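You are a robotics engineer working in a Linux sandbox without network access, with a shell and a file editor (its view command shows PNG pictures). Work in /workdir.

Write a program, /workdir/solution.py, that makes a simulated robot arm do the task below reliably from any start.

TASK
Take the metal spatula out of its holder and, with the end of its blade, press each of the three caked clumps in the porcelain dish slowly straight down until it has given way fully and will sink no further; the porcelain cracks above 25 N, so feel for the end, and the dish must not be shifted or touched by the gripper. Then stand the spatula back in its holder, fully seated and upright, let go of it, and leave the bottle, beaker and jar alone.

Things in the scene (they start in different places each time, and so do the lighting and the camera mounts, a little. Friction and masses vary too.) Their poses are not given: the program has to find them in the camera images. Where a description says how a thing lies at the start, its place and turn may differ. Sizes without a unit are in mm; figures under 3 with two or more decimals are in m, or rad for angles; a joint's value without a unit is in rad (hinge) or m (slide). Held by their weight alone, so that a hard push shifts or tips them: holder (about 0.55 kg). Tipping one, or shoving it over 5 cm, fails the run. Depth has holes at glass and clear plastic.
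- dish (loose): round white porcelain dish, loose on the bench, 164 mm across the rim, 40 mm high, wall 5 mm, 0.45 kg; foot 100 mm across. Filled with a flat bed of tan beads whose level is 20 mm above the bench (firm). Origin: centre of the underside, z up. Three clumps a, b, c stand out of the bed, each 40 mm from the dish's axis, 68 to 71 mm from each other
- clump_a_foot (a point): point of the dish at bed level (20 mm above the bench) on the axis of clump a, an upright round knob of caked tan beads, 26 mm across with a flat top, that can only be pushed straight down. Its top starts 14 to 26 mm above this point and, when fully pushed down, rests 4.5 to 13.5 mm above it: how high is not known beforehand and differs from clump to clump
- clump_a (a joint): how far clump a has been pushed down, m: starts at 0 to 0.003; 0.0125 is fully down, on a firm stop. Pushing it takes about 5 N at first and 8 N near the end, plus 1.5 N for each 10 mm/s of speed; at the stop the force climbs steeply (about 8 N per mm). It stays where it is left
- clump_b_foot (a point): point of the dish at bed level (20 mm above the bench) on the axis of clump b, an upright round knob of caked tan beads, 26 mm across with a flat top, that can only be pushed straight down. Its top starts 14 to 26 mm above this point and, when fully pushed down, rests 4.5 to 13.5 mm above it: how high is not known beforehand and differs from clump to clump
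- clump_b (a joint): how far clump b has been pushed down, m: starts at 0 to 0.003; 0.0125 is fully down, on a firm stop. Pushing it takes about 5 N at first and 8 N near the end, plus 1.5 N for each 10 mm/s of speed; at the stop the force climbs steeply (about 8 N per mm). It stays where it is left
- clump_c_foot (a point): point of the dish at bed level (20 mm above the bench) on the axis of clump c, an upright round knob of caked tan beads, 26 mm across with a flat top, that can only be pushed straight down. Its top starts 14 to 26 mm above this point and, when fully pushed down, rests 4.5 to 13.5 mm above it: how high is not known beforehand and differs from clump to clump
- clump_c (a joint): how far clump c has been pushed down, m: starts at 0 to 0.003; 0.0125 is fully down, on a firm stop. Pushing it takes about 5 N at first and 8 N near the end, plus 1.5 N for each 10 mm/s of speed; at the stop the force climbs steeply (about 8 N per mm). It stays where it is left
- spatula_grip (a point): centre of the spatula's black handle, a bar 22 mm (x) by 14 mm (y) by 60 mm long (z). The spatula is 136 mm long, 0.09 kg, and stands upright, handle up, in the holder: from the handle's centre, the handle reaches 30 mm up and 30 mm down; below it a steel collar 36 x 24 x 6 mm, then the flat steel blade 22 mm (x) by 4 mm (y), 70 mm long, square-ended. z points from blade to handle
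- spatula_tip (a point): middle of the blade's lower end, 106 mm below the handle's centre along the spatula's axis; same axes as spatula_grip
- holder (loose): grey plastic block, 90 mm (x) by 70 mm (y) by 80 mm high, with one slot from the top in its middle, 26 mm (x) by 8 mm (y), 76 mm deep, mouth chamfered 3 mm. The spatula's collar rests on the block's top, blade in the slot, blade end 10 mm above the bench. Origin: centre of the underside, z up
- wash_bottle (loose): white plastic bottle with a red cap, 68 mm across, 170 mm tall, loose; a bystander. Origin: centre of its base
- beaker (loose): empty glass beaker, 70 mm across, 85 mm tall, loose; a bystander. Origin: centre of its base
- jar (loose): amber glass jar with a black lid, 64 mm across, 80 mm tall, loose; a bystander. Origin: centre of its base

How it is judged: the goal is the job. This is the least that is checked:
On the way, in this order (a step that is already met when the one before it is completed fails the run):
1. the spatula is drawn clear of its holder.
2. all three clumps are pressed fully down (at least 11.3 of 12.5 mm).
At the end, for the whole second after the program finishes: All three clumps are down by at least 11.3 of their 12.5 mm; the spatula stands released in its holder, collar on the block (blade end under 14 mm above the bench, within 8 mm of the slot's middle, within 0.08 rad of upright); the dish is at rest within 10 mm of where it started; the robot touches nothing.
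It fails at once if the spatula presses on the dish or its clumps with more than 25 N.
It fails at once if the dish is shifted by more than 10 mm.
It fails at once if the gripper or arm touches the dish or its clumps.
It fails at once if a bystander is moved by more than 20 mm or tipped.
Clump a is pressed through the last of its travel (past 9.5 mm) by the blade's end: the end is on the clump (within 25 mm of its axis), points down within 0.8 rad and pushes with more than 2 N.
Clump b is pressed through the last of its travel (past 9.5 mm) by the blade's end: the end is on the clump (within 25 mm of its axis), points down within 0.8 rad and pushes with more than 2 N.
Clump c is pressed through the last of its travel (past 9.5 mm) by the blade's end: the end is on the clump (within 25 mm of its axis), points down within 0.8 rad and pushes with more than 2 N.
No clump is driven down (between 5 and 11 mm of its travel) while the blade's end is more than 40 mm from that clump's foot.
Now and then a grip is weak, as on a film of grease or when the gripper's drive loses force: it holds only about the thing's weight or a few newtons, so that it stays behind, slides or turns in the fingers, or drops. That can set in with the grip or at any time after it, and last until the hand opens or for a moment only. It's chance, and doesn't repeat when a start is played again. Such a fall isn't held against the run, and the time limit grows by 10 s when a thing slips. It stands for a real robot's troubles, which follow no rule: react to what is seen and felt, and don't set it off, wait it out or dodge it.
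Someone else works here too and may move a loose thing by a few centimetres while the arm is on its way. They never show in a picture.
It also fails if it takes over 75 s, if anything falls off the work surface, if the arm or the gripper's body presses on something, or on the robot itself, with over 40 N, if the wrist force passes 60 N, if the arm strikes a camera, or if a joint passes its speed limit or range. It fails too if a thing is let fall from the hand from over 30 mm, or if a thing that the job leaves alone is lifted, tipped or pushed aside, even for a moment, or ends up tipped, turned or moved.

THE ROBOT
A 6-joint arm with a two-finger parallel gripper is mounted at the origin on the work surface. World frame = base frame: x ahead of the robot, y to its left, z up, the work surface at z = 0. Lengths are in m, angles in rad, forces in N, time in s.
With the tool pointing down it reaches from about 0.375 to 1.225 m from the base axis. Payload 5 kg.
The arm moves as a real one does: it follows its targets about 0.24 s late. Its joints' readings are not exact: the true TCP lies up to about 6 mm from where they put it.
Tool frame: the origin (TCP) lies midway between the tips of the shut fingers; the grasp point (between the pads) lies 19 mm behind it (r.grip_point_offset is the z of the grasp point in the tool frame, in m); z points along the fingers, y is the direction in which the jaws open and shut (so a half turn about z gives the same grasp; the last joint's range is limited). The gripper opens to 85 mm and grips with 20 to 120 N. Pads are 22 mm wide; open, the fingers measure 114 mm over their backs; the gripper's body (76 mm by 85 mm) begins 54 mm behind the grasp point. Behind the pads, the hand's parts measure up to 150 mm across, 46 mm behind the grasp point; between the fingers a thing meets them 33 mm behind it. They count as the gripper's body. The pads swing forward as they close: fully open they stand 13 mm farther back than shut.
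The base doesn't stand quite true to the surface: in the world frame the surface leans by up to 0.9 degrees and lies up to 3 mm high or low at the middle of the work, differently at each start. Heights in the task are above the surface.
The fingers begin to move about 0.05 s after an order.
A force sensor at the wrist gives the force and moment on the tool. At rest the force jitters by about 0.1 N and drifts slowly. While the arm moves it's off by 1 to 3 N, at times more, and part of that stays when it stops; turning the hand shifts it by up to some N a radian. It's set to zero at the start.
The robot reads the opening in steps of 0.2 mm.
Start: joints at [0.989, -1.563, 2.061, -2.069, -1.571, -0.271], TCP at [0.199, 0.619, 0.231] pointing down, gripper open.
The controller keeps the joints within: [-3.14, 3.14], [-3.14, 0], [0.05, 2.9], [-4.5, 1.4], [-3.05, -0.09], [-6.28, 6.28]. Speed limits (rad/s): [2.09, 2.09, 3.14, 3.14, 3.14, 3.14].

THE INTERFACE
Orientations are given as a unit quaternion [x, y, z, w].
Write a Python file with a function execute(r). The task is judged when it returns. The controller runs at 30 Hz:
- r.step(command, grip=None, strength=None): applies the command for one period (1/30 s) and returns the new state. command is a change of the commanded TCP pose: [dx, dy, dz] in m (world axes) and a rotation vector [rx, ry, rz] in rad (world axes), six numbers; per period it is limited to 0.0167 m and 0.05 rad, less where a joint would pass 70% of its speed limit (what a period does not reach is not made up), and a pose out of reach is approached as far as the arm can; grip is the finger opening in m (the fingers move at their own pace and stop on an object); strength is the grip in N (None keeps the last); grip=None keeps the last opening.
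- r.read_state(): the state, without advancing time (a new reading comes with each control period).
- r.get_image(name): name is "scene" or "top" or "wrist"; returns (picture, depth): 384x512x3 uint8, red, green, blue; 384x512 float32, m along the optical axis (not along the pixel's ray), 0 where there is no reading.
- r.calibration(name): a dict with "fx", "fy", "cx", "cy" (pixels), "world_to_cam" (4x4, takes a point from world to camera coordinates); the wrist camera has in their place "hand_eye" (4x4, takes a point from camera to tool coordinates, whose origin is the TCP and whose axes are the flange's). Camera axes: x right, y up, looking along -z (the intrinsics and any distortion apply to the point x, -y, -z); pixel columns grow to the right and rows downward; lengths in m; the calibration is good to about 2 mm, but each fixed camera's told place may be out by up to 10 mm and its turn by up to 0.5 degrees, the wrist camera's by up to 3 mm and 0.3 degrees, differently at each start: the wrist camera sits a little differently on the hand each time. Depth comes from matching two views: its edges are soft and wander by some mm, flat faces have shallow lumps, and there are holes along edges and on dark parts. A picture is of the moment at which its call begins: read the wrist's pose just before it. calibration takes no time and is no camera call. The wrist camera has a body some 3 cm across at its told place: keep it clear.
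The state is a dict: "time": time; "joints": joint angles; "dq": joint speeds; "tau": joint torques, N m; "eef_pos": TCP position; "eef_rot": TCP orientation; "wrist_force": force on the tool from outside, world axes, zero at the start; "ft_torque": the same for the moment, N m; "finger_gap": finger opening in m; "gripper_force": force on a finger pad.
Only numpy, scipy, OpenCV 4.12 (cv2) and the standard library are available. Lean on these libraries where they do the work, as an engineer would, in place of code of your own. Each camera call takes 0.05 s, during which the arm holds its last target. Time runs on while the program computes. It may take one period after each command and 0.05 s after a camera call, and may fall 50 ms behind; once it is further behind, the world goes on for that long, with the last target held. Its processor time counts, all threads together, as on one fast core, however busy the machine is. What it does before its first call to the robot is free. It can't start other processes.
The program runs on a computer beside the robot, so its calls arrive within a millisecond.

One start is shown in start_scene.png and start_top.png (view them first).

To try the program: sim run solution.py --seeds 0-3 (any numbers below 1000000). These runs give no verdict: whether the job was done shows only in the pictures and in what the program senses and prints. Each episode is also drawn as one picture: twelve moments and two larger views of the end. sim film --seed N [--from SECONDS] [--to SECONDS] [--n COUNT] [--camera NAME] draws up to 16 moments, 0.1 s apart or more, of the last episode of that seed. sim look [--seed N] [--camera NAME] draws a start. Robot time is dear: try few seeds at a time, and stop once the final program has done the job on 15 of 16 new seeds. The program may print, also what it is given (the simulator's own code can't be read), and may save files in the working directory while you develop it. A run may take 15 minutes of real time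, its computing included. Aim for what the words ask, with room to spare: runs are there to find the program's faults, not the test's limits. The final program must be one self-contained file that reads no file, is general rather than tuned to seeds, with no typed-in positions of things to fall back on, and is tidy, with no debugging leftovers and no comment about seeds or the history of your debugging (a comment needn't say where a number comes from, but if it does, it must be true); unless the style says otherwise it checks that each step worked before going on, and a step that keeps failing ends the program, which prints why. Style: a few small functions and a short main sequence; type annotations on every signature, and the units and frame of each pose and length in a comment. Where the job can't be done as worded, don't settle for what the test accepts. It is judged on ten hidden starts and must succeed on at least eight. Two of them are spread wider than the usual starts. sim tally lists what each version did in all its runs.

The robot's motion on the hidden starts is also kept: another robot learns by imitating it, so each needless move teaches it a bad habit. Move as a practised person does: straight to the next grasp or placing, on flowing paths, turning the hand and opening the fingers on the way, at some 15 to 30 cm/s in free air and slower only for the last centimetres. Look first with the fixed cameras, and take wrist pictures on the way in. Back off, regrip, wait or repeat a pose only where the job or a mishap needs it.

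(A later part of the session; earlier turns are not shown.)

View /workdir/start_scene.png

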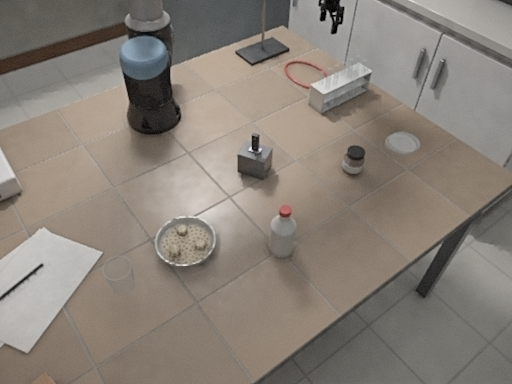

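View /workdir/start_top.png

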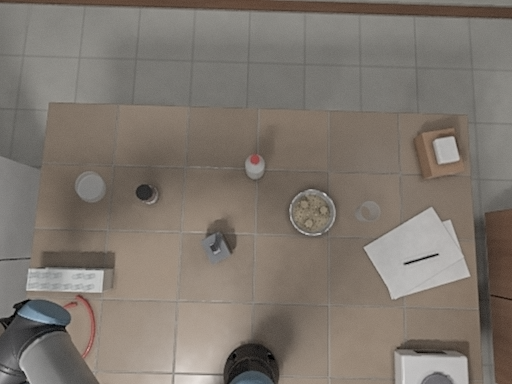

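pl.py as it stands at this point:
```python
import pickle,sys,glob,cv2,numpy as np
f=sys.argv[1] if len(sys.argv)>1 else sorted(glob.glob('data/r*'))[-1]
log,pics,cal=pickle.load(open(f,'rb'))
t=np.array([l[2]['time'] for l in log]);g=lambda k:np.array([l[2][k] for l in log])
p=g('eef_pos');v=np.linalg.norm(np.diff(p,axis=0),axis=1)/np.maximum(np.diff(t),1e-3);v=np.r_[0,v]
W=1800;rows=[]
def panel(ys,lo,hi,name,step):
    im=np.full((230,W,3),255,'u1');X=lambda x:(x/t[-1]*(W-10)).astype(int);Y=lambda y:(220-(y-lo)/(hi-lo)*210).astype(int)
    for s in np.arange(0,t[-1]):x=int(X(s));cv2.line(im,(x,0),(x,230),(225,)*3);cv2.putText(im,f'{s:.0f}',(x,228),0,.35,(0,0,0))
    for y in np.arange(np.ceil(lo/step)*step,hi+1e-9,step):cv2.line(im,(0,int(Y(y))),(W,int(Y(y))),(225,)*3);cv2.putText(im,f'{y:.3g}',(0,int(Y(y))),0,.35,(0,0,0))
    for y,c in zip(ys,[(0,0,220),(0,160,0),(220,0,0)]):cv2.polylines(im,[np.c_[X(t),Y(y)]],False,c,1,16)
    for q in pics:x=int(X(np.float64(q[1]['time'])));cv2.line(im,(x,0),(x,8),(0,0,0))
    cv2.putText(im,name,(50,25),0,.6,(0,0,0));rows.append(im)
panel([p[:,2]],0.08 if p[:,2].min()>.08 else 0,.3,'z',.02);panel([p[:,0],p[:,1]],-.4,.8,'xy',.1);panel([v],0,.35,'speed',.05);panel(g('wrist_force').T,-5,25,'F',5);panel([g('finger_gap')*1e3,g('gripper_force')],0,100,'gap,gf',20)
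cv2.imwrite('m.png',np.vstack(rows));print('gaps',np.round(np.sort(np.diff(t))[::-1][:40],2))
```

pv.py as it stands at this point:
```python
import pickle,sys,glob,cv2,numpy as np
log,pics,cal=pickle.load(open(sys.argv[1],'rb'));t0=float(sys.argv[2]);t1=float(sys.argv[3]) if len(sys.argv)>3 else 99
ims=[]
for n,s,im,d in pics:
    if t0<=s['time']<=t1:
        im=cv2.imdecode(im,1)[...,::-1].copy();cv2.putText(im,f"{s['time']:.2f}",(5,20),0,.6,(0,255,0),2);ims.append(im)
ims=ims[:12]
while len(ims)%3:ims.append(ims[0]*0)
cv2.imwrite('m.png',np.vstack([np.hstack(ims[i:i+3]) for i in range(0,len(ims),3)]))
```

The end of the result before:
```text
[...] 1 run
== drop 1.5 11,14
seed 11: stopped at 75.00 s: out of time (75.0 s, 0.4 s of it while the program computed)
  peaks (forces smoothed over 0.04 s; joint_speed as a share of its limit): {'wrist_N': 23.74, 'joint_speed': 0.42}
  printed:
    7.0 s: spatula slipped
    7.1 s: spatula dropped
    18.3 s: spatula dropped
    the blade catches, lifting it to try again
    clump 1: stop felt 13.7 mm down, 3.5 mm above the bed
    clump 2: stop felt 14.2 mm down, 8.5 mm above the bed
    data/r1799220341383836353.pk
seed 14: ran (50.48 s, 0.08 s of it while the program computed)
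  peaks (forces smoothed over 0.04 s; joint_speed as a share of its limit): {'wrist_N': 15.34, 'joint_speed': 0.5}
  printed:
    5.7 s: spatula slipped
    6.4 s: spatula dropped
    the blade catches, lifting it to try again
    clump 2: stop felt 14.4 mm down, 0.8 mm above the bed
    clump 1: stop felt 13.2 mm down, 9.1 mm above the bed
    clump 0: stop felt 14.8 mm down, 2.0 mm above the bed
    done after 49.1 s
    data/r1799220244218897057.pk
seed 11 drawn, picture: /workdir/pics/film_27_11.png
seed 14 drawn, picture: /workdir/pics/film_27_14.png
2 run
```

```bash
cd /workdir; python3 pl.py data/r1799220341383836353.pk >/dev/null; cp m.png m2.png; python3 pl.py data/r1799220244218897057.pk >/dev/null; cp m.png m3.png; sim film --seed 11 --from 8 --to 53 --n 16
```

View /workdir/m2.png

View /workdir/m3.png

View /workdir/pics/film_27_11.png

```text
picture: /workdir/pics/part_0_11.png
Traceback (most recent call last):
  File "/workdir/pl.py", line 3, in <module>
    log,pics,cal=pickle.load(open(f,'rb'))
                             ~~~~^^^^^^^^
FileNotFoundError: [Errno 2] No such file or directory: 'data/r1799220341383836353.pk'
```

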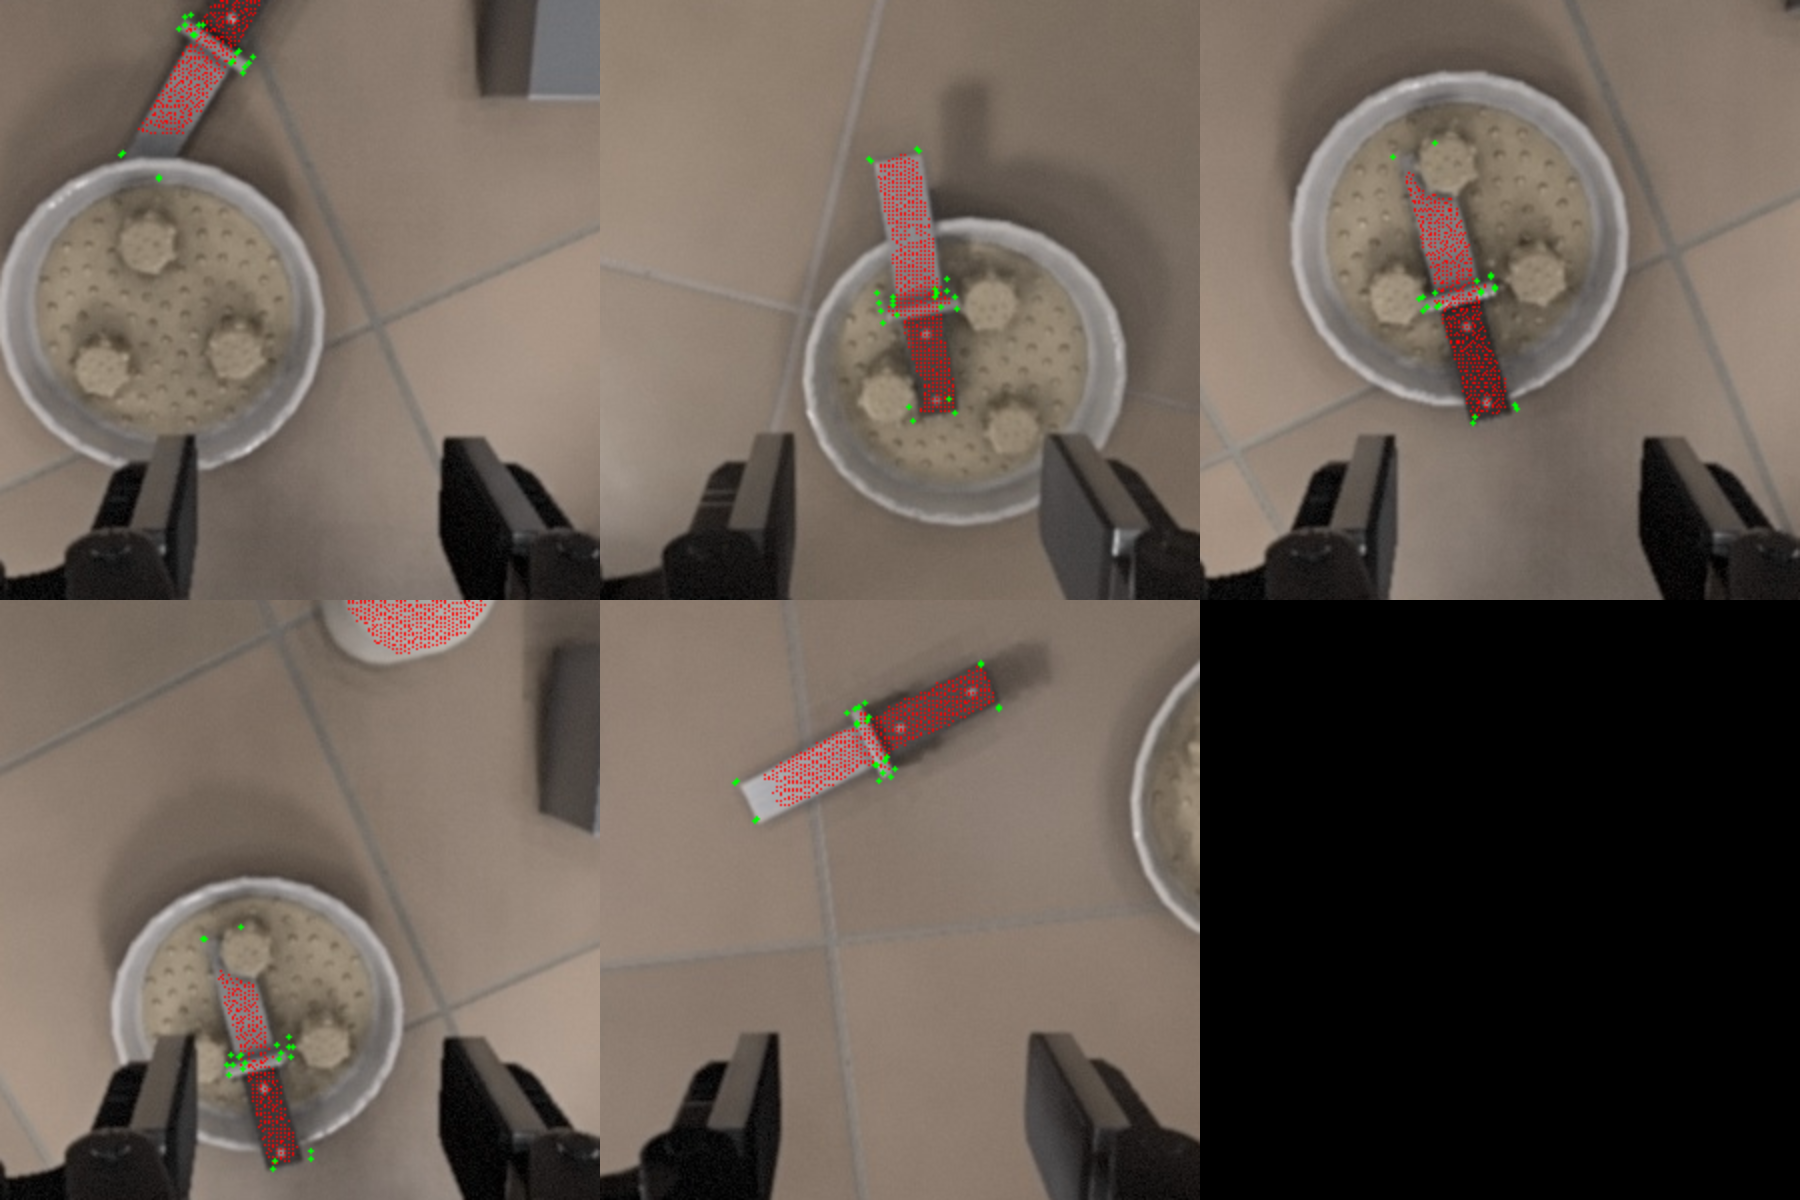

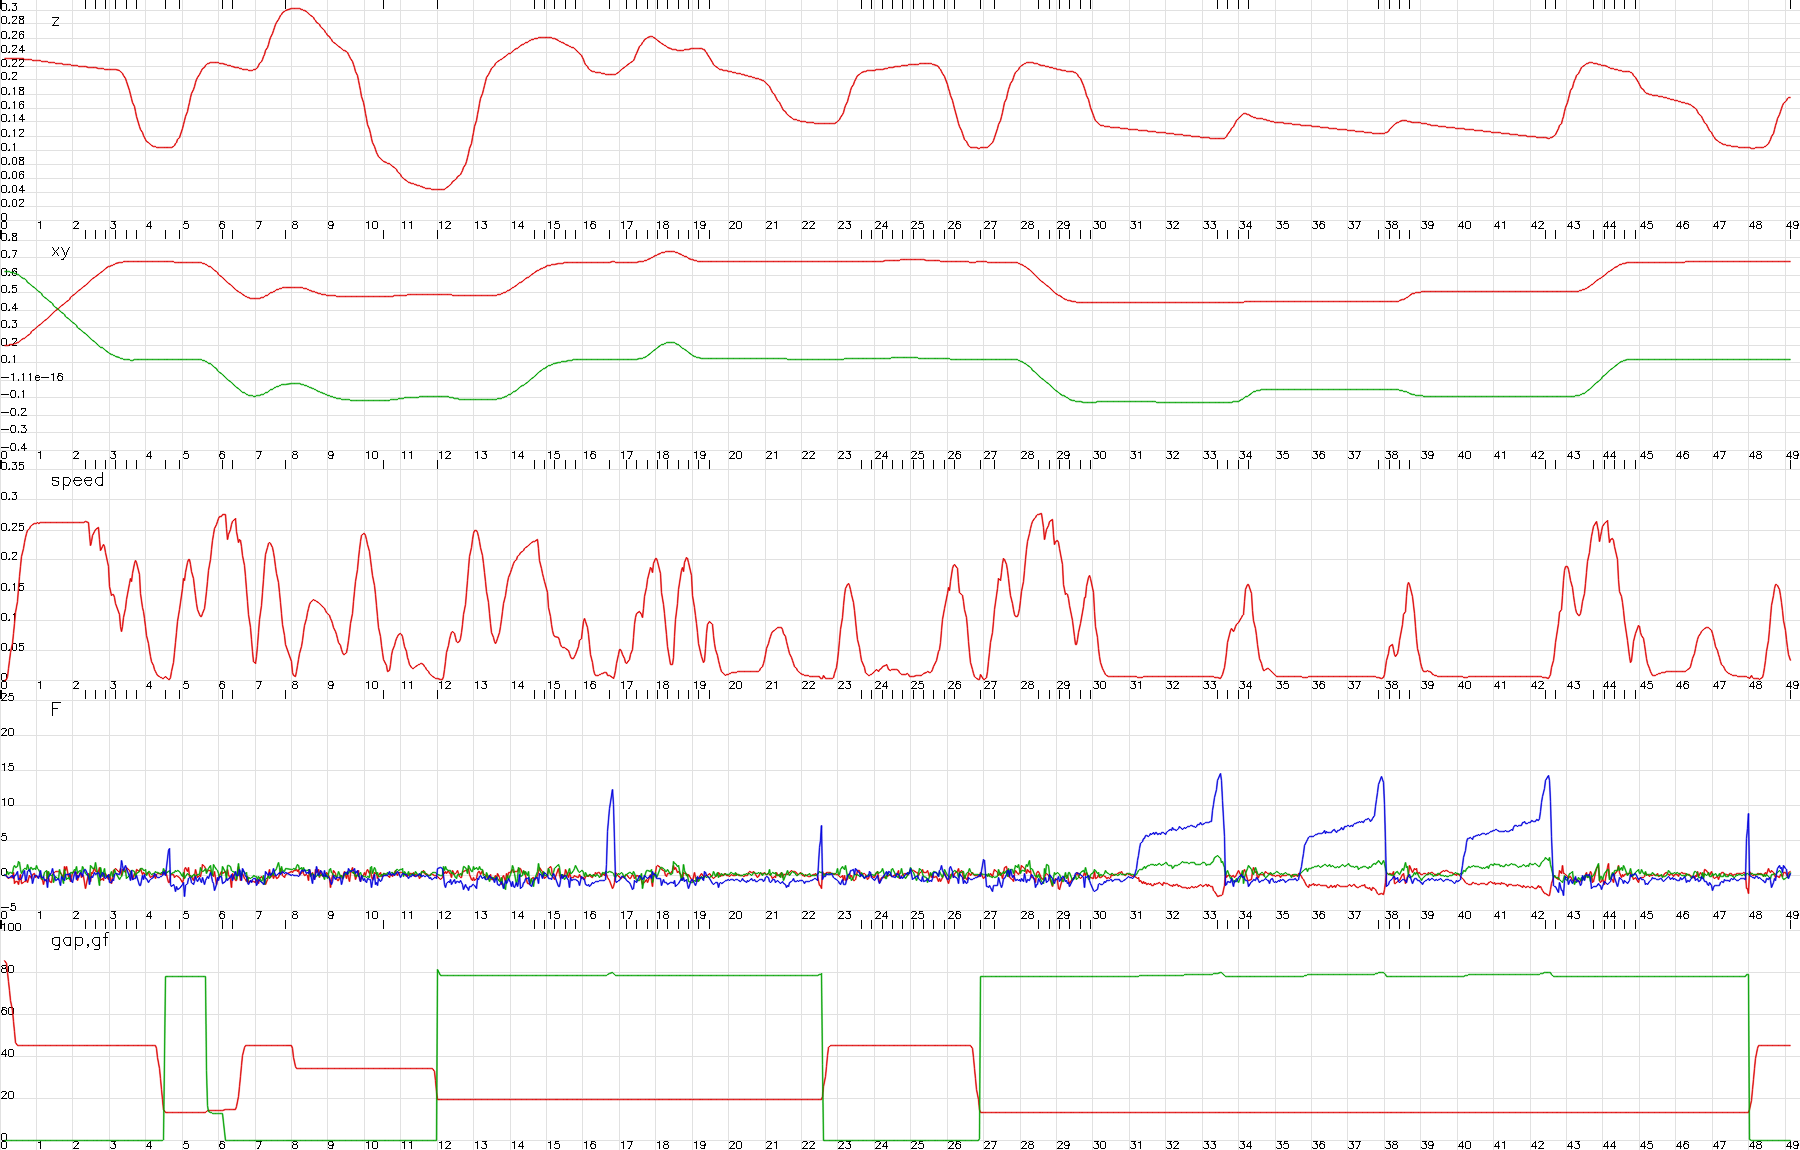

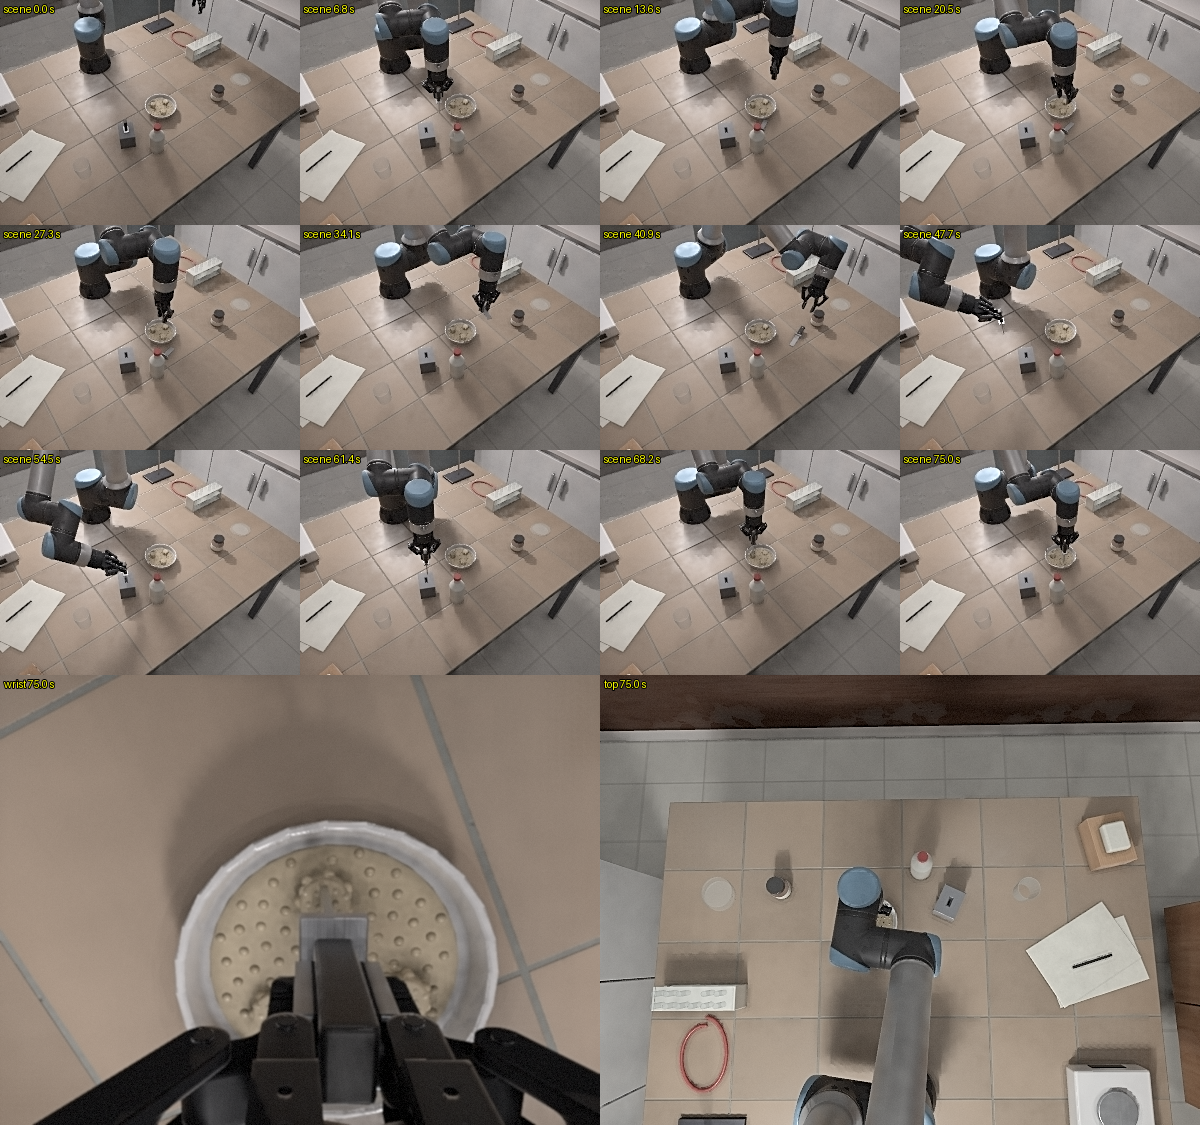

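View /workdir/pics/part_0_11.png

```bash
cd /workdir; sim film --seed 11 --from 8 --to 31 --n 16 --camera wrist; python3 pv.py data/r1799220244218897057.pk 14.5 19.6
```

View /workdir/pics/part_1_11.png

View /workdir/m.png

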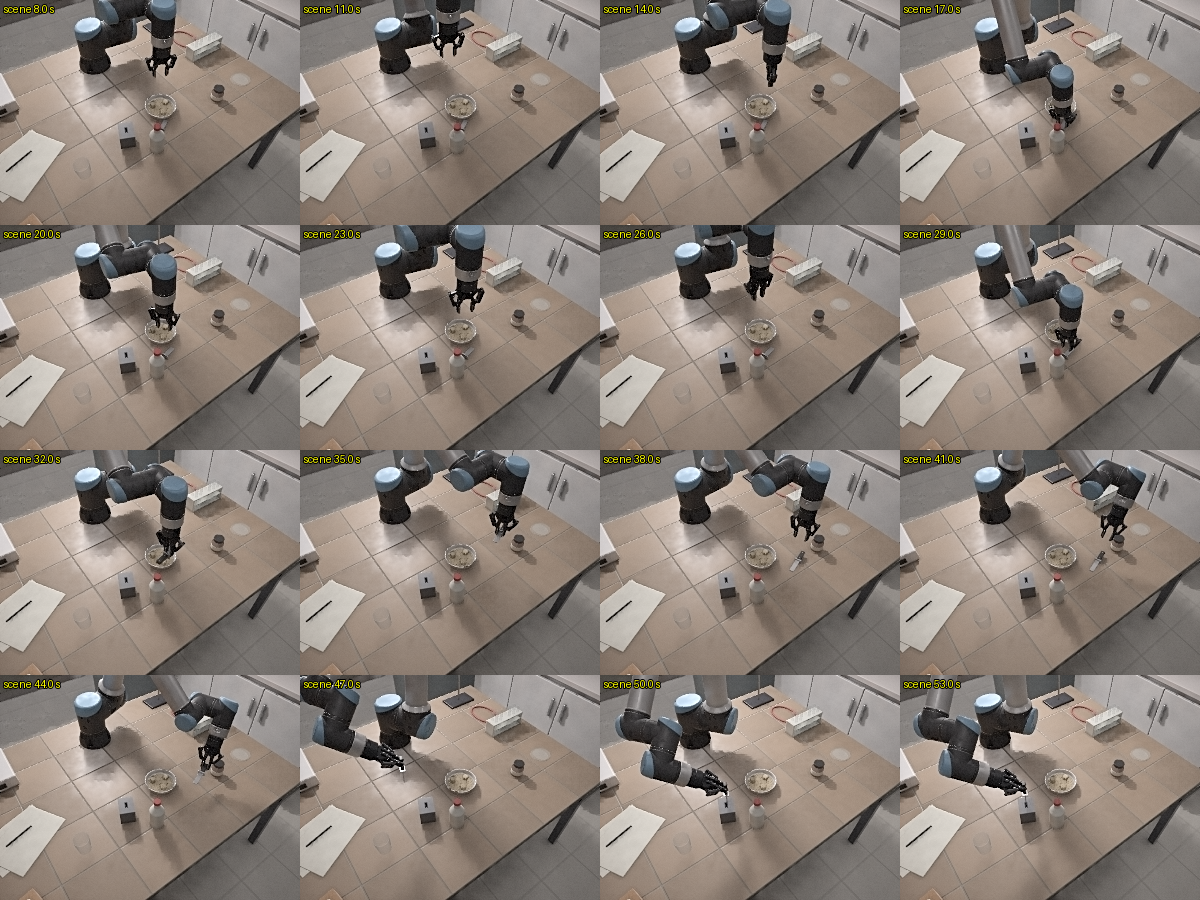

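```text
picture: /workdir/pics/part_1_11.png
```

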